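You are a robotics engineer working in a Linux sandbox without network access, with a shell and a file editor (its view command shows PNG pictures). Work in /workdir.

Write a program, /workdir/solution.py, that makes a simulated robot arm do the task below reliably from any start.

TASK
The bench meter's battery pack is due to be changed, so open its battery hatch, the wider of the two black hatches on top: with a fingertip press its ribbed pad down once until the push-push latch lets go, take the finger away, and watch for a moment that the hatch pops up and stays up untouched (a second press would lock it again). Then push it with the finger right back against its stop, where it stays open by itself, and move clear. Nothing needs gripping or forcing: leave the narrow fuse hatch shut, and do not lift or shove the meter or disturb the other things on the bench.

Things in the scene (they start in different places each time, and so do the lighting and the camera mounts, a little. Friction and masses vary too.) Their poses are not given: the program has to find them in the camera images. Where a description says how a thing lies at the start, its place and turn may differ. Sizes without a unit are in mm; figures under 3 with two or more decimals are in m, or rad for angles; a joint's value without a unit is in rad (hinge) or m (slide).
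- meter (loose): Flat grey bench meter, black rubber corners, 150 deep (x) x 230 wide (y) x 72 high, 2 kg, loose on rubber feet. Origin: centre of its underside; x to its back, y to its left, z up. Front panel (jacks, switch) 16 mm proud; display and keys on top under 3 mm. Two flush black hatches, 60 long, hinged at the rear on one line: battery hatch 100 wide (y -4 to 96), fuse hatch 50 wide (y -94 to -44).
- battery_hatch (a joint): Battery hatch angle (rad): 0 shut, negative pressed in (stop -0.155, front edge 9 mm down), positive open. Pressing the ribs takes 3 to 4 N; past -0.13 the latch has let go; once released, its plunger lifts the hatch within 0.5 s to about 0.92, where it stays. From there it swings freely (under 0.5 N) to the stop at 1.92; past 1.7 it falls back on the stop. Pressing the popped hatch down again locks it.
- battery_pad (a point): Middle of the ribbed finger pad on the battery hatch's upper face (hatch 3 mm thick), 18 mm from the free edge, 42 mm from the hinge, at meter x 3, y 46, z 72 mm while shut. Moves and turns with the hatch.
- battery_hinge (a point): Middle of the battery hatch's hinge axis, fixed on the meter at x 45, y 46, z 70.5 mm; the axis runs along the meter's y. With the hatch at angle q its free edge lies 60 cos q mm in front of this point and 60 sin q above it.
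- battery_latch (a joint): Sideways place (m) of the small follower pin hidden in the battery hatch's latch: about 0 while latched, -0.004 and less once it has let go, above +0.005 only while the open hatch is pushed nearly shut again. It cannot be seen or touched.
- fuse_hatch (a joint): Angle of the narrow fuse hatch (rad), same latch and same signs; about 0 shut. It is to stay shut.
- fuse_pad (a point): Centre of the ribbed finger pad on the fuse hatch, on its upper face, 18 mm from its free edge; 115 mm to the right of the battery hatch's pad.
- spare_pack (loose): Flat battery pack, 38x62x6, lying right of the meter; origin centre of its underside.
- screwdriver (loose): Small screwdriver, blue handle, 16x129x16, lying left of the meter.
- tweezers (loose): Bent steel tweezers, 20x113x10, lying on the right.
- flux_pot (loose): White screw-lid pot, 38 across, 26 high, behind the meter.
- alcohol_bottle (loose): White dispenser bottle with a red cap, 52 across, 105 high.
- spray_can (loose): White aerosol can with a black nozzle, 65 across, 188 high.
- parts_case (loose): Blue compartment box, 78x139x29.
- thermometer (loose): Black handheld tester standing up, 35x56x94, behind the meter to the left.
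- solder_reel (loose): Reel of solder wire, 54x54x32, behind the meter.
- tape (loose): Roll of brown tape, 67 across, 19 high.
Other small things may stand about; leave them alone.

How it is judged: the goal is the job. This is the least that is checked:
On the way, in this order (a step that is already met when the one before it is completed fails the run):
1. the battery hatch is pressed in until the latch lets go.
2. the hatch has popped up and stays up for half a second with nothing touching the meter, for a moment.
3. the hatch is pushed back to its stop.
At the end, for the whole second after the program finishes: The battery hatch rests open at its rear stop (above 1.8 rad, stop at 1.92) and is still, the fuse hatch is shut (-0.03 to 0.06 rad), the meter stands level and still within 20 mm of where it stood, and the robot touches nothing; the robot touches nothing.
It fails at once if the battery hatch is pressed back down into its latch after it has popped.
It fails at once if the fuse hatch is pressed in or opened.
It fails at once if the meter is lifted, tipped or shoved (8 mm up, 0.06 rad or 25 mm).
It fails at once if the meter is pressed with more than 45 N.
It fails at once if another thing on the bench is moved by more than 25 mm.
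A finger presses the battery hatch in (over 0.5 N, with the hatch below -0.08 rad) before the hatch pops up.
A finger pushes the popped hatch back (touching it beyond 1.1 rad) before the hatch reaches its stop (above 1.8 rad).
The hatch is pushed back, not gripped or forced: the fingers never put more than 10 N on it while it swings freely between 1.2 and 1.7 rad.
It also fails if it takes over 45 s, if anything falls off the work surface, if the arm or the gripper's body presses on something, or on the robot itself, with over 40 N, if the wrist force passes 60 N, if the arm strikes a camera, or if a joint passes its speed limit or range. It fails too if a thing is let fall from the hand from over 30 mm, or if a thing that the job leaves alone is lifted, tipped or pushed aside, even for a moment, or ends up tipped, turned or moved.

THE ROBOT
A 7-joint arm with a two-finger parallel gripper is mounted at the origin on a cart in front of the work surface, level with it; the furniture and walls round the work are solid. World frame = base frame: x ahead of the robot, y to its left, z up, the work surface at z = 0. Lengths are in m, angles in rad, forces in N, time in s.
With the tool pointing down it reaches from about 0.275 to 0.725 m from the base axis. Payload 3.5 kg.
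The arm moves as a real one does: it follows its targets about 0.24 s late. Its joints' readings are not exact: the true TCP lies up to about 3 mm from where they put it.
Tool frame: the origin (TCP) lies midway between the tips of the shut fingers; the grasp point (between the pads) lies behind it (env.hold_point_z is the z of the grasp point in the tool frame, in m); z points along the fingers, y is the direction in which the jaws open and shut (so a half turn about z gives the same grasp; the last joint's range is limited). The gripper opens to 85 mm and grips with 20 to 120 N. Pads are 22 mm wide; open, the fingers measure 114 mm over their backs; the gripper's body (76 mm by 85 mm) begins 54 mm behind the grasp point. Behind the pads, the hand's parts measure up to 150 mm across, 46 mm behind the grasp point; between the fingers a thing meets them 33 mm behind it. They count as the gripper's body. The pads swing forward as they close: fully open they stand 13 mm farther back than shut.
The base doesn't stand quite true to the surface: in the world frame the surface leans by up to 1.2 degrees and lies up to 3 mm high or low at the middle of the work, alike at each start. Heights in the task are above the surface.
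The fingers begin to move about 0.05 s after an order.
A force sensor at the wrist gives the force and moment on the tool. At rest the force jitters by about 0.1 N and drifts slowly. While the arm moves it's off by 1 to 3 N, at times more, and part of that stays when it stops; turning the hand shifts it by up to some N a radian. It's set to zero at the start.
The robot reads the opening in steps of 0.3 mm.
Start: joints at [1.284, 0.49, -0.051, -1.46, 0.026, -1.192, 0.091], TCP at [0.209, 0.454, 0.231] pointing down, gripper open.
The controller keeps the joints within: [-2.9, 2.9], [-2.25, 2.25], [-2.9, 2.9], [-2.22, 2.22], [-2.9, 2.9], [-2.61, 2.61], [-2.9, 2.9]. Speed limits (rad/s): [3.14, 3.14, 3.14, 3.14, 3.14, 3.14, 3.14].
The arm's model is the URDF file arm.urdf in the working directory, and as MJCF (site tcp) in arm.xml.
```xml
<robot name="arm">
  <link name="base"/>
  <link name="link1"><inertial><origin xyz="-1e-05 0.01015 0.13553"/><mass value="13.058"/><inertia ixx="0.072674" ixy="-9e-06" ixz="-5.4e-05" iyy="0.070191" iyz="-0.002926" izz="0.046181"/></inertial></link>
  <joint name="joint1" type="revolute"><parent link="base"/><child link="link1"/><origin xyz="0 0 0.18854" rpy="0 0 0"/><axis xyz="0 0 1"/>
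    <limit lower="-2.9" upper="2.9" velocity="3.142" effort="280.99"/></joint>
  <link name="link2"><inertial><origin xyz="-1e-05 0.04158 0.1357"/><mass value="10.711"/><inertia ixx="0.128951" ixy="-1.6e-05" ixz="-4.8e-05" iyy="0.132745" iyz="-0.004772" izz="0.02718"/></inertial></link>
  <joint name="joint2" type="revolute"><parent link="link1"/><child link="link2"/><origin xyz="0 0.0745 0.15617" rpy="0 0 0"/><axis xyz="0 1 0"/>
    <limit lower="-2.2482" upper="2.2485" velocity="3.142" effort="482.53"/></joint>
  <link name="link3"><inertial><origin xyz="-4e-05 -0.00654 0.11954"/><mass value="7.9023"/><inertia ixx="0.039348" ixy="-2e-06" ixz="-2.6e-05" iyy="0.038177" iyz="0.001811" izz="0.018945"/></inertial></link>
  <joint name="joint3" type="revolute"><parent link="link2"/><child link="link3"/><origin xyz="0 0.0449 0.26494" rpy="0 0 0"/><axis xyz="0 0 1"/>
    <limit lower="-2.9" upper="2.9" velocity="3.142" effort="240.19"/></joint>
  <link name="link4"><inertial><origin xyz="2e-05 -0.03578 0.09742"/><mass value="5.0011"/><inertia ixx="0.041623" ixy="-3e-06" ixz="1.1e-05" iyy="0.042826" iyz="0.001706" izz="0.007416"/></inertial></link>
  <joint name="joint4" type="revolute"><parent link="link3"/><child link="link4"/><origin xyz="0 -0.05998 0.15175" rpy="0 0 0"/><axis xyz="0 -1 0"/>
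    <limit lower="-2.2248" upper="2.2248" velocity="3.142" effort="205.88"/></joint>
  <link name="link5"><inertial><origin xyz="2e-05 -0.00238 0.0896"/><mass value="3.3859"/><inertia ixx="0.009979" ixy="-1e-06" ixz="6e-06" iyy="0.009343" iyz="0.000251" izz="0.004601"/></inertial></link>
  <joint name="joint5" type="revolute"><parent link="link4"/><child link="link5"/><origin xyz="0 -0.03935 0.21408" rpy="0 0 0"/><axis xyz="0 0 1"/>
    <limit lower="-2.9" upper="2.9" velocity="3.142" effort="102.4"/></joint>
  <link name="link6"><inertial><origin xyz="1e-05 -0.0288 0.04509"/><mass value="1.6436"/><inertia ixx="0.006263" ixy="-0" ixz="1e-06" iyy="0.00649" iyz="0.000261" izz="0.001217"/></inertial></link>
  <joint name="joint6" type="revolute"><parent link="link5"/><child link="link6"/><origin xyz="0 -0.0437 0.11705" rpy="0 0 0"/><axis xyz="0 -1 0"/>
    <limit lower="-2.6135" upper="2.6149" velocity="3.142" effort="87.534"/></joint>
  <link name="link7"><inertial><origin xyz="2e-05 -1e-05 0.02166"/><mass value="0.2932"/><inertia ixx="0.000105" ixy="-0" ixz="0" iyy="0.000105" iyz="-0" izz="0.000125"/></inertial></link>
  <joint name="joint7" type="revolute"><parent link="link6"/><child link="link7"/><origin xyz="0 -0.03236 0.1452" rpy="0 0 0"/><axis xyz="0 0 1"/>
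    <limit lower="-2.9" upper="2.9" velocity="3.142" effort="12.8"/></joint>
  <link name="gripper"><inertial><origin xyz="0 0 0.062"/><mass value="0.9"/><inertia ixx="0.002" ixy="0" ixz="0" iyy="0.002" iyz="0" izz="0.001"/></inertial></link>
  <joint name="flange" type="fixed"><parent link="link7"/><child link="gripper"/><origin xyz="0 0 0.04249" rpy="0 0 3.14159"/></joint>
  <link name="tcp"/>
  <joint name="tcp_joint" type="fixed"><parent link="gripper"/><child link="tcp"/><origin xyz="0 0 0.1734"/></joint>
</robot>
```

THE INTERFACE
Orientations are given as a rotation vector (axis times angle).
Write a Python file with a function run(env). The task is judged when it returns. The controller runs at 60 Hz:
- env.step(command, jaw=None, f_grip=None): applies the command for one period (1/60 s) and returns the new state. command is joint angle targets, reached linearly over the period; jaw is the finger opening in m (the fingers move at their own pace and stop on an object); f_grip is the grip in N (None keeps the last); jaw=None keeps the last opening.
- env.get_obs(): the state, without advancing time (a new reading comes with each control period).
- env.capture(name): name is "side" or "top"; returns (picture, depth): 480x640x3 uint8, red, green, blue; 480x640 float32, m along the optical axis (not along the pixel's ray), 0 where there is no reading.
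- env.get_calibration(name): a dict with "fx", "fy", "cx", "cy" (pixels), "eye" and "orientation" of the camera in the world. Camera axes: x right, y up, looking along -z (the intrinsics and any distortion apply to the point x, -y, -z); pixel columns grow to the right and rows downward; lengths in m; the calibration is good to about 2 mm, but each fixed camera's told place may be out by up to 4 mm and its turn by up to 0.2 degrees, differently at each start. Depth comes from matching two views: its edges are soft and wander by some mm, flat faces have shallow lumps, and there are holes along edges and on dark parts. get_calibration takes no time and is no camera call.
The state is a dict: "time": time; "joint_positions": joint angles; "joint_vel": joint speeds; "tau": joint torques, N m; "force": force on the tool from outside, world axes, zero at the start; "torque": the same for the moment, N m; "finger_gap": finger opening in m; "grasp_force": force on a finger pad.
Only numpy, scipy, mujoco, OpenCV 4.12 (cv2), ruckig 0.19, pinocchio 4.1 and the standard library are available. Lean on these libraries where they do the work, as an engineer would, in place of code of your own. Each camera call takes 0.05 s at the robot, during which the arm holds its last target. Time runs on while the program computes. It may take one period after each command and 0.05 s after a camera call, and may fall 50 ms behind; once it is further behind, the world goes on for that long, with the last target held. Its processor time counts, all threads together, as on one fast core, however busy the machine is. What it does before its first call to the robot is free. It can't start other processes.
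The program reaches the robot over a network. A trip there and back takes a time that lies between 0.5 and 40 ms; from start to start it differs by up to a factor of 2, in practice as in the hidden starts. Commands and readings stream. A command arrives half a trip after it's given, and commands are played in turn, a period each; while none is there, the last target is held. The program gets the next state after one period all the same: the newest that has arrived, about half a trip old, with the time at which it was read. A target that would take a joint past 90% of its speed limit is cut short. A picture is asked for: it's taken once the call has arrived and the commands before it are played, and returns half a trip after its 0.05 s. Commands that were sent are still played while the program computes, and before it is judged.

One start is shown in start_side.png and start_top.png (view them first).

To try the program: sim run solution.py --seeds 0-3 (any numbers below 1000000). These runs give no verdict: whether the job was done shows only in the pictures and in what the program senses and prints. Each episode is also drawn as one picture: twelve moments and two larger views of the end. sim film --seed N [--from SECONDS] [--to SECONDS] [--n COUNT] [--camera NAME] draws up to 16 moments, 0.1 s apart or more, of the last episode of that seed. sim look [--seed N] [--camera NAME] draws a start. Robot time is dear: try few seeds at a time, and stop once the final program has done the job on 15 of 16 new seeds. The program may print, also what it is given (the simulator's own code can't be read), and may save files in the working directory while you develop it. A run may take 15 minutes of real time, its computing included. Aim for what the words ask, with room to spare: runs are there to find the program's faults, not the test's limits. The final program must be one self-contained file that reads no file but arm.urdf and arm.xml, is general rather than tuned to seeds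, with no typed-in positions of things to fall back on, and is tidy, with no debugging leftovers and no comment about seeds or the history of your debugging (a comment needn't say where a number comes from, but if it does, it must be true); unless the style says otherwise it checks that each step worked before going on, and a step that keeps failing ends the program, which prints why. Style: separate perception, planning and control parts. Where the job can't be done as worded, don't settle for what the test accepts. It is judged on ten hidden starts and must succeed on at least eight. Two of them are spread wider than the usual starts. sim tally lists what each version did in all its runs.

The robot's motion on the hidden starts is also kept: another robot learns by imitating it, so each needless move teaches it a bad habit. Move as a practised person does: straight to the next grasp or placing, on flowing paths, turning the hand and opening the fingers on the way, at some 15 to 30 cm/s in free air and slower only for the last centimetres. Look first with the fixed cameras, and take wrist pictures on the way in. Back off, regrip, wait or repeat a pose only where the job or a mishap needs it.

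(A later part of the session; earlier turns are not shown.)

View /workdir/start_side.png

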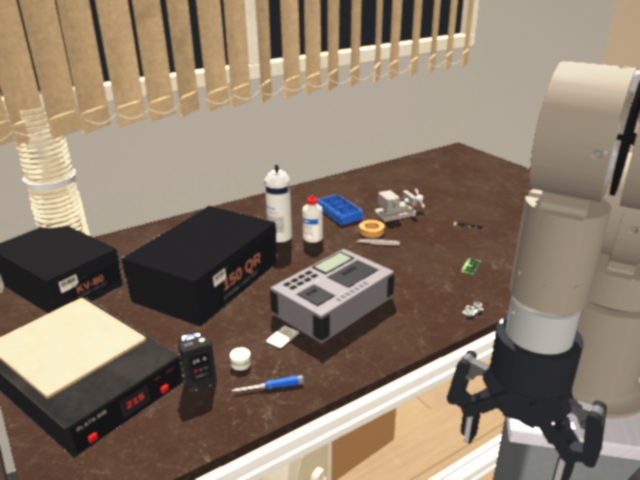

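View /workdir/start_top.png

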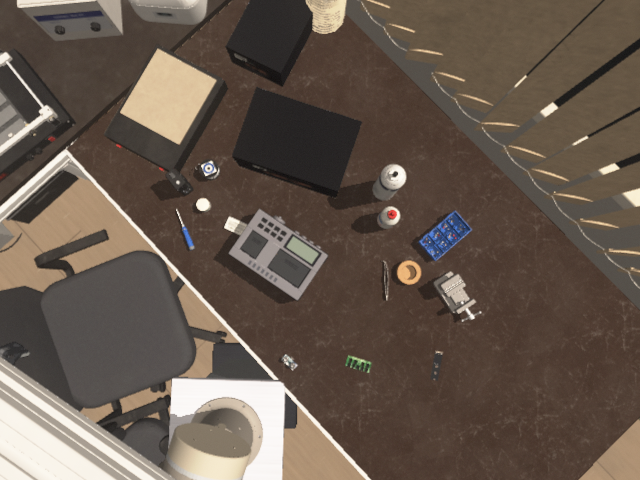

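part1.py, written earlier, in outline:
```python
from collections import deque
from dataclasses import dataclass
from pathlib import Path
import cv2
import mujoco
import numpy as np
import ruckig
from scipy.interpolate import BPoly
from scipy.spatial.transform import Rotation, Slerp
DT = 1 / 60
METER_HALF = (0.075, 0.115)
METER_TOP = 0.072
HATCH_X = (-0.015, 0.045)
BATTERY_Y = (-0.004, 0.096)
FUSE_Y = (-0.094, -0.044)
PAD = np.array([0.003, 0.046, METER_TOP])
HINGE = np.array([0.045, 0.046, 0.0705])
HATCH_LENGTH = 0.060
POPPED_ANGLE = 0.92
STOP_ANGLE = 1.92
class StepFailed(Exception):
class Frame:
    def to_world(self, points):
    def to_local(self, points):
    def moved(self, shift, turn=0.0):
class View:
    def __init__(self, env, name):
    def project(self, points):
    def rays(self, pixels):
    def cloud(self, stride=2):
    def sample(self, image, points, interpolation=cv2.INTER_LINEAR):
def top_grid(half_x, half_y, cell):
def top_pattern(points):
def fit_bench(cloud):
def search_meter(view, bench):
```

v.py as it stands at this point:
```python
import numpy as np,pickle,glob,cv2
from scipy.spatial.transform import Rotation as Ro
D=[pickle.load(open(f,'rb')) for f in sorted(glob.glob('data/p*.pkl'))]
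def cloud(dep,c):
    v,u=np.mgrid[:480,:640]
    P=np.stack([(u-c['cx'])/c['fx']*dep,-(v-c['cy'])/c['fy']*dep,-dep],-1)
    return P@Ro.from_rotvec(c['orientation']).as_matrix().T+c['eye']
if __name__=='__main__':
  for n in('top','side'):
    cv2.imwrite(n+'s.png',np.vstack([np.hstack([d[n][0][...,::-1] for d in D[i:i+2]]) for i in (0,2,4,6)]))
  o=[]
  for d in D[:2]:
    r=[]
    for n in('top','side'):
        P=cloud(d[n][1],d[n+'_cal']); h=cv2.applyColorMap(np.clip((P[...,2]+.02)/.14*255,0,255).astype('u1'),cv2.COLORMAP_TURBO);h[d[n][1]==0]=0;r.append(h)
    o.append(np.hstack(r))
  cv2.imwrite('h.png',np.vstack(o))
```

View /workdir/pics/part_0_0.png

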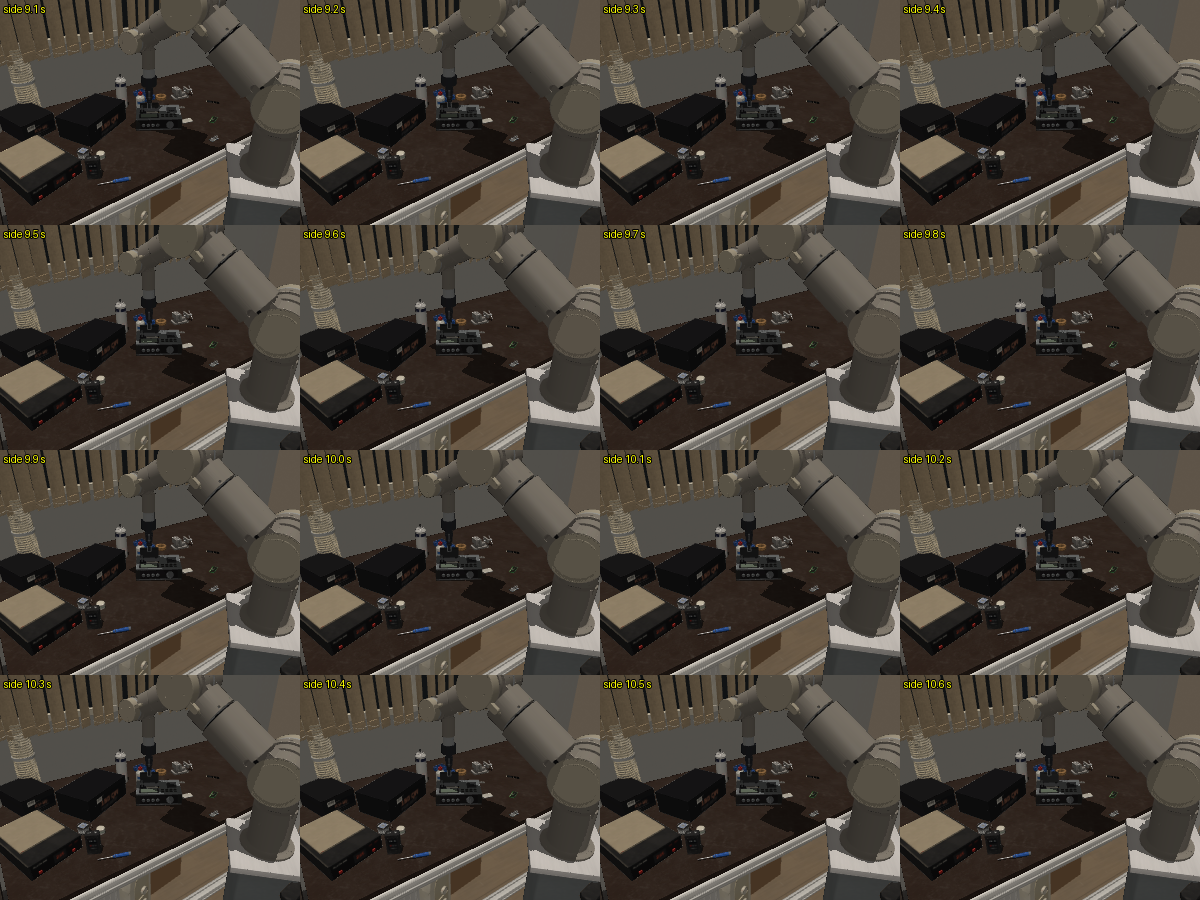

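```bash
cd /workdir; cat > part2.py <<'E'


@dataclass
class Sighting:
    """The meter's best pose in the world, and its pose as each camera sees it."""
    meter: Frame
    by_camera: dict


def find_meter(env):
    """Find the meter from above, then average out part of the calibration error with the side camera."""
    top, side = View(env, "top"), View(env, "side")
    from_top = refine_meter(top, search_meter(top, fit_bench(top.cloud(stride=4))))
    if from_top is None:
        raise StepFailed("the meter and its two hatches were not found")
    from_side = refine_meter(side, from_top)
    if from_side is None or np.linalg.norm(from_side.origin - from_top.origin) > 0.025:
        return Sighting(from_top, {"top": from_top, "side": from_top})
    meter = Frame(0.6 * from_top.origin + 0.4 * from_side.origin, from_top.axes)
    return Sighting(meter, {"top": from_top, "side": from_side})


def hatch_angle(env, sighting):
    for name in sighting.by_camera:
        View(env, name)
    return None


# --------------------------------------------------------------------------------------- planning

FINGER_HALF = 0.008     # from the TCP to the back of a shut fingertip
RIB_HEIGHT = 0.001
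PRESS_MARGIN = 0.012    # how far above the pad the finger starts to feel for it
STOP_MARGIN = 0.006     # how far before the hatch's stop the finger starts to feel for it
EDGE_OVERLAP = 0.014    # how far below the hatch's free edge the fingertip pushes

TRAVEL_SPEED = 0.28
NEAR_SPEED = 0.15
PUSH_SPEED = 0.06
SEEK_SPEED = 0.018
PRESS_SPEED = 0.005
STOP_SPEED = 0.007


@dataclass
class Stroke:
    """A free move along a Bezier curve that starts where the fingertip's target is."""
    controls: np.ndarray
    speed: float
    end_speed: float = 0.0


def choose_hand_axes(meter, position, axes):
    """Hand pointing down with its pads parallel to the hinge, the way round that turns the wrist least."""
    pad = meter.to_world(PAD)
    swing = np.arctan2(pad[1], pad[0]) - np.arctan2(position[1], position[0])
    carried = Rotation.from_rotvec([0, 0, swing]).apply(axes[:, 0])
    sign = 1 if carried @ meter.axes[:, 1] > 0 else -1
    return meter.axes @ np.array([[0, sign, 0], [sign, 0, 0], [0, 0, -1]])


class Plan:
    """The fingertip's strokes. They lie in the upright plane through the middle of the battery hatch."""

    WATCH_X, WATCH_Z = HATCH_X[0] - 0.019, METER_TOP + 0.026    # in front of the hatch's sweep
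    PUSH_Z = HINGE[2] + HATCH_LENGTH - EDGE_OVERLAP
    STOP_X = HINGE[0] - (PUSH_Z - HINGE[2]) / np.tan(STOP_ANGLE) - FINGER_HALF - 0.0015
    CLEAR_Z = 0.22                                              # above everything on the bench

    def __init__(self, meter):
        self.meter = meter
        self.down, self.back = -meter.axes[:, 2], meter.axes[:, 0]

    def level_to_pad(self, touched):
        """Correct the meter's height from the point where the fingertip met the pad."""
        self.meter = self.meter.moved([0, 0, self.meter.to_local(touched)[2] - PAD[2] - RIB_HEIGHT])

    def _points(self, *xz):
        return self.meter.to_world([[x, PAD[1], z] for x, z in xz])

    def to_pad(self, from_afar):
        """Arc over to the pad and come down on it, already at feeling speed."""
        x, z = PAD[0], PAD[2] + PRESS_MARGIN
        if from_afar:
            return Stroke(self._points((x, self.CLEAR_Z + 0.02), (x, self.CLEAR_Z), (x, z)), TRAVEL_SPEED, SEEK_SPEED)
        return Stroke(self._points((x, self.WATCH_Z), (x, z)), NEAR_SPEED, SEEK_SPEED)

    def off_pad(self):
        """Up and forward off the pad, out of the way of the rising hatch."""
        x, z = self.WATCH_X, self.WATCH_Z
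        return Stroke(self._points((PAD[0], z - 0.003), (x + 0.024, z + 0.004), (x, z)), NEAR_SPEED)

    def push(self):
        """Under the popped hatch's free edge and along its arc, to just short of the stop."""
        edge_x = HINGE[0] - HATCH_LENGTH * np.cos(POPPED_ANGLE)
        controls = (edge_x - 0.012, self.WATCH_Z), (edge_x, self.PUSH_Z), (self.STOP_X - STOP_MARGIN, self.PUSH_Z)
        return Stroke(self._points(*controls), PUSH_SPEED, STOP_SPEED)

    def clear(self):
        """Away from the open hatch and up."""
        x = self.STOP_X - 0.03
        return Stroke(self._points((x, self.PUSH_Z + 0.01), (x, self.CLEAR_Z)), TRAVEL_SPEED)

    def back_to_watch(self):
        """From the clear pose down in front of the hatch, for another push."""
        return Stroke(self._points((self.WATCH_X, self.CLEAR_Z), (self.WATCH_X, self.WATCH_Z)), NEAR_SPEED)


def time_stroke(start, stroke):
    """Fingertip positions, one per period, and the share of the way done at each."""
    curve = BPoly(np.vstack([start, stroke.controls])[:, None], [0, 1])
    knots = np.linspace(0, 1, 300)
    lengths = np.append(0, np.cumsum(np.linalg.norm(np.diff(curve(knots), axis=0), axis=1)))
    goal = ruckig.InputParameter(1)
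    goal.current_position, goal.current_velocity, goal.current_acceleration = [0.0], [0.0], [0.0]
    goal.target_position, goal.target_velocity = [lengths[-1]], [stroke.end_speed]
    goal.max_velocity, goal.max_acceleration, goal.max_jerk = [stroke.speed], [0.5], [3.0]
    profile = ruckig.Trajectory(1)
    ruckig.Ruckig(1).calculate(goal, profile)
    times = np.linspace(0, profile.duration, int(np.ceil(profile.duration / DT)) + 1)[1:]
    done = np.array([profile.at_time(t)[0][0] for t in times])
    return curve(np.interp(done, lengths, knots)), done / lengths[-1]


# ---------------------------------------------------------------------------------------- control

COLLISION_FORCE = 25.0
TOUCH_FORCE = 1.8       # rise that marks the first touch on the pad
BOTTOM_FORCE = 2.5      # further rise that marks the end of the pad's travel
STOP_FORCE = 1.5        # rise that marks the hatch's rear stop
PUSH_FORCE_LIMIT = 8.0


class Arm:
    """Streams fingertip poses to the arm, fingers shut, and feels for contact."""

    MOVING_JOINTS = [0, 1, 3, 4, 5, 6]      # the elbow's swivel is left as it starts

    def __init__(self, env, model):
        self.env, self.model, self.data = env, model, mujoco.MjData(model)
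        self.state = env.get_obs()
        self.joints = np.array(self.state["joint_positions"])
        self.target, self.axes = self._forward(self.joints)
        self.forces = deque([self.state["force"]], maxlen=21)

    def _forward(self, joints):
        self.data.qpos[:] = joints
        mujoco.mj_kinematics(self.model, self.data)
        site = self.data.site("tcp")
        return site.xpos.copy(), site.xmat.reshape(3, 3).copy()

    def _inverse(self, position, axes):
        joints, jacobian = self.joints.copy(), np.zeros((6, 7))
        for _ in range(3):
            now, now_axes = self._forward(joints)
            error = np.append(position - now, Rotation.from_matrix(axes @ now_axes.T).as_rotvec())
            mujoco.mj_comPos(self.model, self.data)
            mujoco.mj_jacSite(self.model, self.data, jacobian[:3], jacobian[3:], self.model.site("tcp").id)
            joints[self.MOVING_JOINTS] += np.linalg.solve(jacobian[:, self.MOVING_JOINTS], error)
        in_range = np.all(abs(joints) < self.model.jnt_range[:, 1] - 0.02)
        if not in_range or abs(joints - self.joints).max() > 2.5 * DT:
            raise StepFailed("the fingertip's path is out of the arm's reach")
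        return joints

    @property
    def position(self):
        return self._forward(self.state["joint_positions"])[0]

    def _step(self, position, axes):
        self.joints, self.target, self.axes = self._inverse(position, axes), position, axes
        self.state = self.env.step(self.joints, jaw=0.0, f_grip=40.0)
        self.forces.append(self.state["force"])

    def hold(self, seconds):
        for _ in range(round(seconds / DT)):
            self._step(self.target, self.axes)

    def ease_off(self, direction):
        """Pull the target, which runs ahead of the lagging arm, back to just short of the fingertip."""
        lead = (self.target - self.position) @ direction
        self._step(self.target - direction * np.clip(lead + 0.0005, 0, 0.008), self.axes)

    def follow(self, stroke, axes=None, force_limit=COLLISION_FORCE):
        """Run a stroke, turning the hand to the given axes on the way."""
        positions, shares = time_stroke(self.target, stroke)
        turn = Slerp([0, 1], Rotation.from_matrix([self.axes, self.axes if axes is None else axes]))
        shares = np.clip(shares / 0.85, 0, 1)
        force_before = self.forces[-1]
        for position, turned in zip(positions, turn(shares ** 2 * (3 - 2 * shares)).as_matrix()):
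            self._step(position, turned)
            if np.linalg.norm(self.forces[-1] - force_before) > force_limit:
                self.joints = np.array(self.state["joint_positions"])
                self._step(*self._forward(self.joints))
                raise StepFailed("the hand ran into something")

    def feel(self, direction, speed, distance, rise, ignore=0.0):
        """Creep on until the opposing force rises; returns where the fingertip is then, or None.

        The rise is taken against the readings of a moment before, as the sensor's offset wanders.
        Over the first `ignore` metres only three times that rise counts.
        """
        start = self.position
        for _ in range(round(distance / speed / DT)):
            self._step(self.target + direction * speed * DT, self.axes)
            opposing = -np.array(self.forces) @ direction
            needed = rise if (self.position - start) @ direction >= ignore else 3 * rise
            if opposing[-2:].mean() - np.median(opposing[:-6]) > needed:
                return self.position
        return None


# ---------------------------------------------------------------------------------------- the job

def press_pad(arm, plan):
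    """Press the pad to the end of its travel, which is past the latch's release, and let go."""
    touched = arm.feel(plan.down, SEEK_SPEED, 2 * PRESS_MARGIN + 0.006, TOUCH_FORCE)
    if touched is None:
        raise StepFailed("the finger did not meet the pad")
    bottom = arm.feel(plan.down, PRESS_SPEED, 0.007, BOTTOM_FORCE, ignore=0.004)
    arm.ease_off(plan.down)
    print('touch', plan.meter.to_local(touched).round(4), 'travel', None if bottom is None else round((bottom - touched) @ plan.down, 4))
    plan.level_to_pad(touched)
    arm.follow(plan.off_pad())


def push_back(arm, plan):
    """Push the popped hatch back until its stop is felt, then move clear."""
    arm.follow(plan.push(), force_limit=PUSH_FORCE_LIMIT)
    stop = arm.feel(plan.back, STOP_SPEED, 2 * STOP_MARGIN + 0.008, STOP_FORCE)
    arm.ease_off(plan.back)
    print('stop', None if stop is None else plan.meter.to_local(stop).round(4), plan.STOP_X)
    arm.follow(plan.clear())


def run(env):
    model = mujoco.MjModel.from_xml_path("arm.xml")
    sighting = find_meter(env)
    arm, plan = Arm(env, model), Plan(sighting.meter)
    arm.follow(plan.to_pad(True), choose_hand_axes(plan.meter, arm.target, arm.axes))
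    press_pad(arm, plan)
    arm.hold(0.3); hatch_angle(env, sighting)
    arm.hold(0.4); hatch_angle(env, sighting)
    push_back(arm, plan)
    arm.hold(0.3); hatch_angle(env, sighting)
E
cat > wrap.py <<'E'

_run=run
class _Log:
    def __init__(s,e): s.e=e; s.steps=[]; s.pics=[]
    def __getattr__(s,n): return getattr(s.e,n)
    def step(s,q,**k):
        o=s.e.step(q,**k); s.steps.append((q.copy(),o)); return o
    def capture(s,n):
        p=s.e.capture(n); s.pics.append((n,p,len(s.steps))); return p
def run(env):
    import pickle,time
    L=_Log(env)
    try: _run(L)
    finally:
        d=dict(steps=L.steps,pics=L.pics,cal={c:env.get_calibration(c) for c in('top','side')})
        pickle.dump(d,open('/workdir/data/r%d.pkl'%time.time_ns(),'wb'))
E
cat part1.py part2.py wrap.py > dev.py; sim run dev.py --seeds 1-3
```

```text
seed 1: ran (11.46 s, 0.07 s of it while the program computed)
  peaks (forces smoothed over 0.04 s; joint_speed as a share of its limit): {'wrist_N': 12.67, 'joint_speed': 0.24}
  printed:
    touch [0.0028 0.0461 0.0739] travel 0.0049
    stop [0.0452 0.0461 0.1166] 0.05224981085282391
seed 2: ran (12.69 s, 0.1 s of it while the program computed)
  peaks (forces smoothed over 0.04 s; joint_speed as a share of its limit): {'wrist_N': 9.52, 'joint_speed': 0.22}
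  printed:
    touch [0.0031 0.0462 0.0742] travel 0.0059
    stop [0.0531 0.046  0.1165] 0.05224981085282391
seed 3: ran (12.68 s, 0.09 s of it while the program computed)
  peaks (forces smoothed over 0.04 s; joint_speed as a share of its limit): {'wrist_N': 11.17, 'joint_speed': 0.34}
  printed:
    touch [0.003  0.0459 0.0683] travel 0.0057
    stop [0.0517 0.046  0.1164] 0.05224981085282391
seed 1 drawn, picture: /workdir/pics/film_12_1.png
seed 2 drawn, picture: /workdir/pics/film_12_2.png
seed 3 drawn, picture: /workdir/pics/film_12_3.png
3 run
```

```bash
cd /workdir; cat > l3.py <<'E'
from part1 import *
import pickle,glob,sys
n=int(sys.argv[1]);Rs=[pickle.load(open(f,'rb')) for f in sorted(glob.glob('data/r*'))[-n:]]
rows=[]
for d in Rs:
    r=[]
    for i in (2,3,7):
        c,(p,dep),_=d['pics'][i]
        sl=np.s_[180:330,215:415]
        r.append(cv2.resize(p[sl][...,::-1],None,fx=2,fy=2))
        if c=='side':
            h=cv2.applyColorMap(np.clip((dep[sl]-1.05)/.35*255,0,255).astype('u1'),cv2.COLORMAP_TURBO);h[dep[sl]==0]=0;r.append(cv2.resize(h,None,fx=2,fy=2,interpolation=0))
    rows.append(np.hstack(r))
cv2.imwrite('o.png',np.vstack(rows))
E
python3 l3.py 3
```

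View /workdir/o.png

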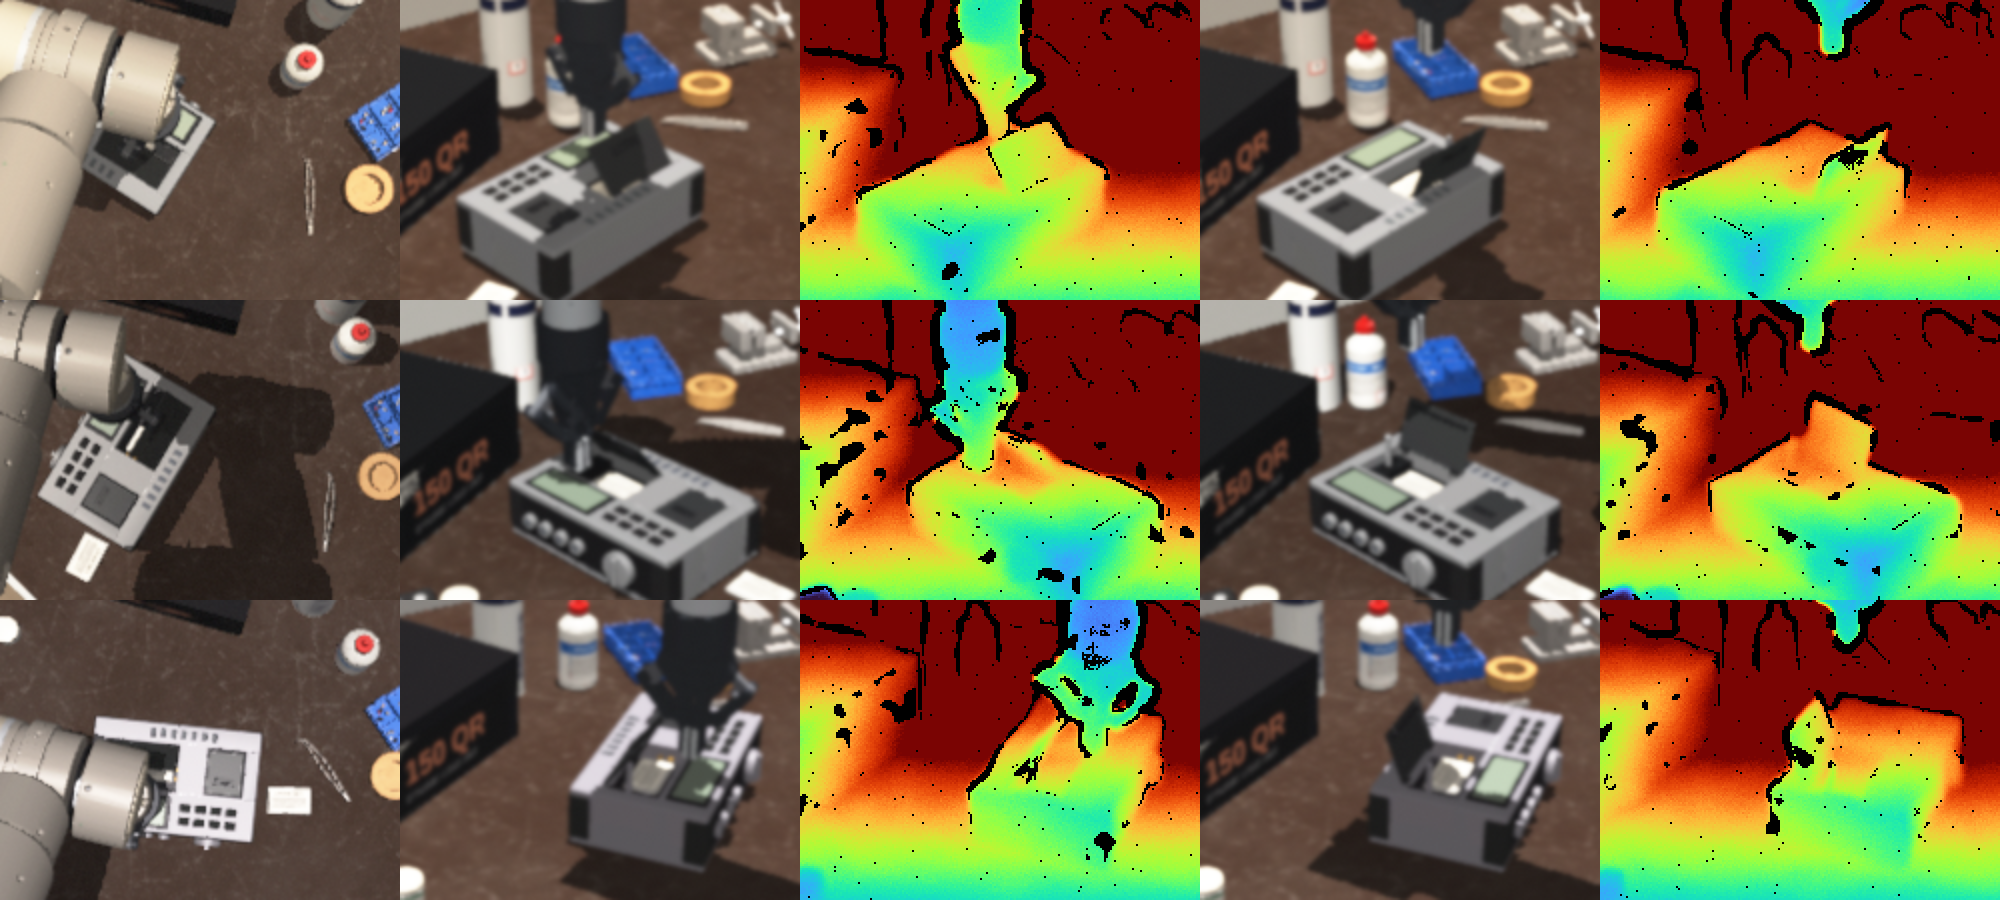

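```bash
cd /workdir; python3 - <<'E'
s=open('part2.py').read()
a=s.index('def hatch_angle');b=s.index('# ----',a)
s=s[:a]+'''def hatch_evidence(view, meter, angles):
    """Score each hatch angle: pixels on such a hatch count for it, pixels seen through it against it."""
    box = [[x, y, z] for x in (HATCH_X[0], 0.07) for y in BATTERY_Y for z in (0.06, 0.135)]
    corners = view.project(meter.to_world(box))
    low, high = np.clip([corners.min(axis=0), corners.max(axis=0)], 0, view.depth.shape[::-1]).astype(int)
    rows, cols = np.nonzero(view.depth[low[1]:high[1], low[0]:high[0]])
    pixels = low + np.column_stack([cols, rows])
    depth = view.depth[pixels[:, 1], pixels[:, 0]]
    rays = view.rays(pixels) @ meter.axes
    eye = meter.to_local(view.camera.origin) - HINGE
    scores = []
    for angle in angles:
        along, normal = np.array([[-np.cos(angle), 0, np.sin(angle)], [np.sin(angle), 0, np.cos(angle)]])
        expected = -(eye @ normal) / (rays @ normal + 1e-12)
        hits = eye + rays * expected[:, None]
        on_hatch = (hits @ along > 0.015) & (hits @ along < HATCH_LENGTH - 0.003) & (abs(hits[:, 1]) < 0.046)
        beyond = (depth - expected)[on_hatch] / 0.007
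        agreement = np.exp(-0.5 * beyond ** 2)
        scores.append(np.where(beyond > 0, 2 * agreement - 1, agreement).sum())
    return np.array(scores)


def hatch_angle(env, sighting):
    """The battery hatch's angle that agrees best with fresh depth pictures from both cameras."""
    angles = np.arange(0, 2.11, 0.05)
    scores = sum(hatch_evidence(View(env, name), meter, angles) for name, meter in sighting.by_camera.items())
    return angles[np.argmax(scores)]


'''+s[b:]
open('part2.py','w').write(s)
E
cat part1.py part2.py > lib.py
cat > t3.py <<'E'
from lib import *
import pickle,glob,sys,time
np.set_printoptions(suppress=True,linewidth=250)
class E:
    def __init__(s,d):s.d=d;s.i=0
    def capture(s,n):
        c,p,_=s.d['pics'][s.i];assert c==n;s.i+=1;return p
    def get_calibration(s,n):return s.d['cal'][n]
A=np.arange(0,2.11,.05)
for f in sorted(glob.glob('data/r*'))[-int(sys.argv[1]):]:
    d=pickle.load(open(f,'rb'));e=E(d);S=find_meter(e);e.i=0;print(f,np.degrees(np.arctan2(S.meter.axes[1,0],S.meter.axes[0,0])).round())
    while e.i<len(d['pics']):
        t=time.time();sc=[hatch_evidence(View(e,n),m,A) for n,m in S.by_camera.items()];T=sum(sc)
        print('  ',[round(float(A[np.argmax(x)]),2) for x in sc+[T]],T[::2].astype(int),round(time.time()-t,3))
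E
python3 t3.py 3
cat > l4.py <<'E'
from lib import *
from t3h import E
E
rm l4.py
```

```text
data/r1799217834008924942.pkl 147.0
   [0.05, 0.0, 0.0] [ 759  631  152 -309 -609 -778 -871 -916 -923 -908 -877 -828 -764 -693 -615 -528 -468 -483 -494 -491 -482 -460] 0.023
   [0.95, 1.0, 1.0] [ -45  -84  -93  -96  -80  -41   23  122  284  485  577  370   32 -240 -395 -416 -406 -445 -473 -477 -474 -450] 0.02
   [1.0, 1.0, 1.0] [ -53  -92 -109 -110  -94  -56    2   98  265  478  563  341    2 -243 -365 -381 -379 -428 -455 -465 -456 -427] 0.018
   [1.9, 2.05, 2.0] [-226 -335 -423 -477 -513 -529 -533 -536 -526 -513 -497 -472 -435 -386 -328 -254 -179 -119  -24   57   97   31] 0.019
data/r1799217838540403851.pkl -122.0
   [0.0, 0.0, 0.0] [ 800  571   85 -221 -356 -393 -384 -358 -419 -461 -459 -455 -468 -469 -470 -463 -442 -494 -585 -660 -726 -780] 0.026
   [0.95, 0.95, 0.95] [-303 -288 -259 -215 -164 -102  -26   55   83  190  222   54 -172 -269 -287 -300 -327 -393 -495 -585 -665 -734] 0.021
   [1.0, 1.05, 1.0] [-289 -277 -253 -215 -171 -111  -37   43   78  171  239  124 -100 -235 -284 -302 -322 -388 -490 -578 -652 -713] 0.017
   [1.85, 2.0, 2.0] [-422 -401 -367 -324 -264 -205 -149 -110 -172 -239 -301 -359 -407 -435 -449 -434 -377 -270    9  298  367  253] 0.018
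data/r1799217839617759923.pkl -6.0
   [0.0, 0.0, 0.0] [ 811  564   29 -315 -486 -552 -554 -516 -459 -382 -294 -216 -216 -217 -209 -186 -240 -337 -431 -520 -576 -623] 0.019
   [0.9, 0.9, 0.9] [-310 -345 -326 -293 -251 -193 -123  -42   41   82  -19  -48 -106 -153 -187 -194 -249 -347 -441 -526 -585 -642] 0.017
   [0.85, 0.9, 0.85] [-296 -328 -325 -307 -269 -209 -134  -46   37   52  -48  -54 -109 -156 -186 -172 -241 -349 -450 -540 -600 -645] 0.019
   [1.8, 1.9, 1.9] [-433 -464 -461 -441 -404 -361 -315 -257 -203 -148  -83  -38  -77 -109 -116 -120 -118  -84   55  194   77  -26] 0.016
```

```bash
cd /workdir; cat > t4.py <<'E'
from lib import *
import pickle,glob,sys
np.set_printoptions(suppress=True,linewidth=250)
class E:
    def __init__(s,d):s.d=d;s.i=0
    def capture(s,n):
        c,p,_=s.d['pics'][s.i];s.i+=1;return p
    def get_calibration(s,n):return s.d['cal'][n]
    def get_obs(s):return s.d['steps'][0][1]
m=mujoco.MjModel.from_xml_path('arm.xml');rows=[]
for f in sorted(glob.glob('data/r*'))[-int(sys.argv[1]):]:
    d=pickle.load(open(f,'rb'));e=E(d);M=find_meter(e).meter;A=Arm(e,m)
    C=np.array([M.to_local(A._forward(q)[0]) for q,o in d['steps']])*1e3
    P=np.array([M.to_local(A._forward(o['joint_positions'])[0]) for q,o in d['steps']])*1e3
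    F=np.array([o['force']@M.axes for q,o in d['steps']]);w=d['pics'][2][2];F-=F[w+10:w+20].mean(0)
    i0=np.argmax(C[:,2]<95);im=np.full((300,1200,3),255,'u1');T=np.arange(len(F)-i0)*1200/(len(F)-i0)
    for k in range(-10,15,2): cv2.line(im,(0,170-k*12),(1200,170-k*12),(220,220,220) if k else (120,120,120))
    for y,c in((170-F[i0:,0]*12,(0,0,255)),(170-F[i0:,2]*12,(255,0,0)),(200-P[i0:,0]*2,(150,150,255)),(400-P[i0:,2]*2,(255,190,150))):
        cv2.polylines(im,[np.c_[T,y].astype('i4')],False,c,1,cv2.LINE_AA)
    rows.append(im)
    print(f,'press peak',F[i0:w,2].max().round(1),'push peak',(-F[w:,0]).max().round(1),'x at',P[w+np.argmax(-F[w:,0]),0].round(1))
cv2.imwrite('o.png',np.vstack(rows[:6]))
E
python3 t4.py 3
```

View /workdir/o.png

```text
data/r1799217834008924942.pkl press peak 13.3 push peak 5.6 x at 45.5
data/r1799217838540403851.pkl press peak 10.1 push peak 3.9 x at 53.2
data/r1799217839617759923.pkl press peak 11.0 push peak 4.6 x at 51.8
```

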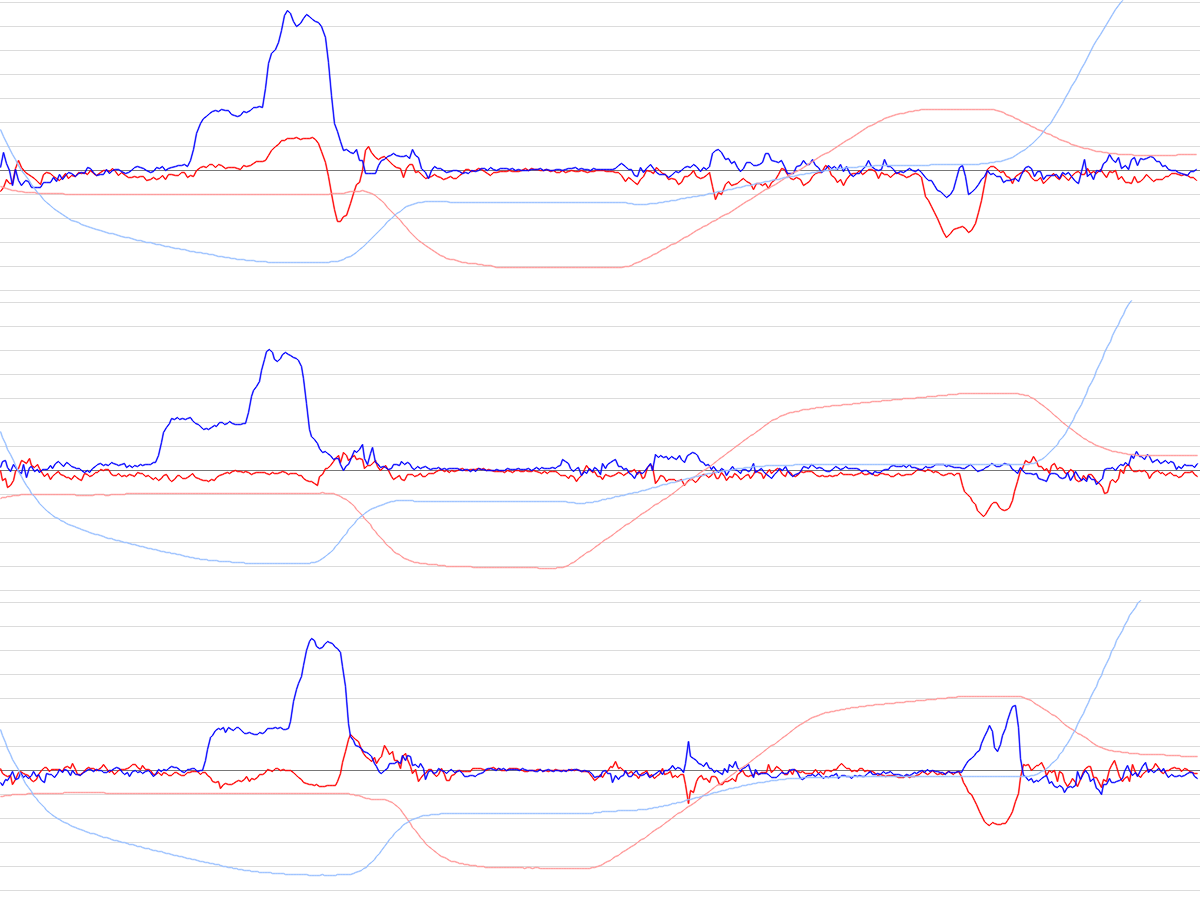

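```bash
cd /workdir; python3 - <<'E'
s=open('part2.py').read()
a=s.index('    def feel(');
s=s[:a]+'''    def resting_force(self, direction):
        """The sensor's reading against a direction a moment ago; its offset wanders as the arm moves."""
        return -np.median(np.array(self.forces)[:-6] @ direction)

    def feel(self, direction, speed, distance, rise, base=None):
        """Creep on until the opposing force is `rise` above `base` (by default the resting force).

        Returns whether that happened within the distance.
        """
        for _ in range(round(distance / speed / DT)):
            self._step(self.target + direction * speed * DT, self.axes)
            opposing = -(self.forces[-1] + self.forces[-2]) @ direction / 2
            if opposing - (self.resting_force(direction) if base is None else base) > rise:
                return True
        return False


# ---------------------------------------------------------------------------------------- the job

ATTEMPTS = 3
SHUT_BELOW = 0.3        # limits on the hatch's angle as the cameras measure it
UP_ABOVE = 0.6
AT_STOP_ABOVE = 1.72


def press_pad(arm, plan):
    """Press the pad to the end of its travel, which is past the latch's release, and take the finger away."""
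    if not arm.feel(plan.down, SEEK_SPEED, 2 * PRESS_MARGIN + 0.006, TOUCH_FORCE):
        raise StepFailed("the finger did not meet the pad")
    if not arm.feel(plan.down, PRESS_SPEED, 2 * PRESS_MARGIN, BOTTOM_FORCE, base=arm.resting_force(plan.down)):
        raise StepFailed("the end of the pad's travel was not felt")
    plan.level_to_pressed_pad(arm.position)
    arm.ease_off(plan.down)
    arm.follow(plan.off_pad())


def hatch_stays_up(env, arm, sighting):
    """Watch the untouched hatch: True once it is up in two looks in a row, False if it stays shut."""
    angles = []
    for _ in range(4):
        arm.hold(0.35)
        angles.append(hatch_angle(env, sighting))
        if len(angles) >= 2 and min(angles[-2:]) > UP_ABOVE:
            print(f"The hatch has popped up to about {angles[-1]:.2f} rad.")
            return True
    if max(angles) > SHUT_BELOW:
        raise StepFailed("the hatch is neither clearly up nor clearly shut, and a second press could lock it")
    return False


def release_hatch(env, arm, plan, sighting):
    arm.follow(plan.to_pad(), choose_hand_axes(plan.meter, arm.target, arm.axes))
    for attempt in range(ATTEMPTS):
        if attempt:
            print("The hatch is still shut; pressing again.")
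            arm.follow(plan.back_to_pad())
        press_pad(arm, plan)
        if hatch_stays_up(env, arm, sighting):
            return
    raise StepFailed(f"the hatch stayed shut after {ATTEMPTS} presses")


def push_hatch_back(env, arm, plan, sighting):
    for attempt in range(ATTEMPTS):
        if attempt:
            print("The hatch is not at its stop; pushing again.")
            arm.follow(plan.back_to_watch())
        arm.follow(plan.push(), force_limit=PUSH_FORCE_LIMIT)
        felt = arm.feel(plan.back, STOP_SPEED, 2 * STOP_MARGIN + 0.008, STOP_FORCE)
        arm.ease_off(plan.back)
        arm.follow(plan.clear())
        arm.hold(0.25)
        angle = hatch_angle(env, sighting)
        if angle > AT_STOP_ABOVE:
            print(f"The hatch rests open at about {angle:.2f} rad; its stop was {'felt' if felt else 'not felt'}.")
            return
        if angle < SHUT_BELOW:
            raise StepFailed("the hatch has shut again")
    raise StepFailed(f"the hatch was not at its stop after {ATTEMPTS} pushes")


def run(env):
    arm = Arm(env, mujoco.MjModel.from_xml_path("arm.xml"))
    try:
        sighting = find_meter(env)
        plan = Plan(sighting.meter)
        release_hatch(env, arm, plan, sighting)
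        push_hatch_back(env, arm, plan, sighting)
    except StepFailed as failure:
        print(f"Stopped: {failure}.")
        if arm.target[2] < CLEAR_HEIGHT - 0.02:
            arm.follow(straight_up(arm.target), force_limit=np.inf)
'''
def rep(a,b):
    global s
    assert a in s,a
    s=s.replace(a,b)
rep('''    def to_pad(self, from_afar):
        """Arc over to the pad and come down on it, already at feeling speed."""
        x, z = PAD[0], PAD[2] + PRESS_MARGIN
        if from_afar:
            return Stroke(self._points((x, self.CLEAR_Z + 0.02), (x, self.CLEAR_Z), (x, z)), TRAVEL_SPEED, SEEK_SPEED)
        return Stroke(self._points((x, self.WATCH_Z), (x, z)), NEAR_SPEED, SEEK_SPEED)
''','''    def to_pad(self):
        """Arc over the bench and come down towards the pad, ending at feeling speed."""
        heights = CLEAR_HEIGHT + 0.02, CLEAR_HEIGHT, PAD[2] + PRESS_MARGIN
        return Stroke(self._points(*[(PAD[0], z) for z in heights]), TRAVEL_SPEED, SEEK_SPEED)

    def back_to_pad(self):
        """From the watching place to above the pad, for another press."""
        heights = self.WATCH_Z, PAD[2] + PRESS_MARGIN
        return Stroke(self._points(*[(PAD[0], z) for z in heights]), PUSH_SPEED, SEEK_SPEED)
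''')
rep('''    def level_to_pad(self, touched):
        """Correct the meter's height from the point where the fingertip met the pad."""
        self.meter = self.meter.moved([0, 0, self.meter.to_local(touched)[2] - PAD[2] - RIB_HEIGHT])
''','''    def level_to_pressed_pad(self, fingertip):
        """Correct the meter's height from where the fingertip is with the pad fully pressed."""
        self.meter = self.meter.moved([0, 0, self.meter.to_local(fingertip)[2] - PAD[2] + PRESSED_DEPTH])
''')
rep('RIB_HEIGHT = 0.001\n','PRESSED_DEPTH = 0.005   # of the fingertip below the meter\'s top, with the pad fully pressed\nCLEAR_HEIGHT = 0.22     # above the things that stand around the meter\n')
rep("    CLEAR_Z = 0.22                                              # above everything on the bench\n","")
s=s.replace('self.CLEAR_Z','CLEAR_HEIGHT')
rep('STOP_MARGIN = 0.006','STOP_MARGIN = 0.007')
rep('TOUCH_FORCE = 1.8','TOUCH_FORCE = 2.0')
rep("BOTTOM_FORCE = 2.5      # further rise that marks the end of the pad's travel","BOTTOM_FORCE = 8.0      # well above the latch's spring: the end of the pad's travel")
rep('STOP_FORCE = 1.5','STOP_FORCE = 1.8')
rep('PUSH_FORCE_LIMIT = 8.0','PUSH_FORCE_LIMIT = 9.0')
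rep('def time_stroke','''def straight_up(start):
    """The way out after a failure."""
    return Stroke(np.array([[start[0], start[1], CLEAR_HEIGHT]]), NEAR_SPEED)


def time_stroke''')
open('part2.py','w').write(s)
E
sed -i '/^from pathlib/d' part1.py; cat part1.py part2.py > lib.py
cat > t5.py <<'E'
import lib
from lib import *
from v import D
class E:
    def __init__(s,d):s.d=d
    def capture(s,n):return s.d[n]
    def get_calibration(s,n):return s.d[n+'_cal']
rng=np.random.default_rng(1);err=[]
for d in D:
    S=find_meter(E(d));M=S.meter
    for k in range(8):
        d2=dict(d);a=rng.uniform(0,6.28);o=rng.uniform(-.07,.07);w=rng.choice([.08,1])
        for n in('top','side'):
            V=View(E(d),n);v,u=np.mgrid[:480,:640];r=V.rays(np.stack([u,v],-1));P=V.camera.origin+r*((.072-V.camera.origin[2])/r[...,2:])
            t=(P[...,:2]-M.origin[:2])@[np.cos(a),np.sin(a)]-o
            d2[n]=((d[n][0]*np.where((t>0)&(t<w),.4,1)[...,None]).astype('u1'),d[n][1])
        try: e=np.linalg.norm(find_meter(E(d2)).meter.to_world(PAD)-M.to_world(PAD))*1e3
        except StepFailed: e=-1
        err.append(round(float(e),1))
print(np.array(err).reshape(8,8).tolist())
E
python3 t5.py
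```

```text
[[-1.0, -1.0, -1.0, 2.7, -1.0, 0.3, -1.0, -1.0], [-1.0, 0.0, -1.0, -1.0, -1.0, -1.0, 0.0, 1.1], [0.9, -1.0, -1.0, 0.2, 0.9, -1.0, 0.2, -1.0], [-1.0, 0.2, -1.0, 0.4, -1.0, -1.0, 0.6, 0.9], [-1.0, 1.6, -1.0, -1.0, -1.0, -1.0, -1.0, 0.2], [9.4, -1.0, -1.0, -1.0, -1.0, -1.0, -1.0, 9.2], [-1.0, -1.0, -1.0, -1.0, -1.0, -1.0, -1.0, -1.0], [-1.0, 1.7, -1.0, -1.0, -1.0, -1.0, -1.0, -1.0]]
```

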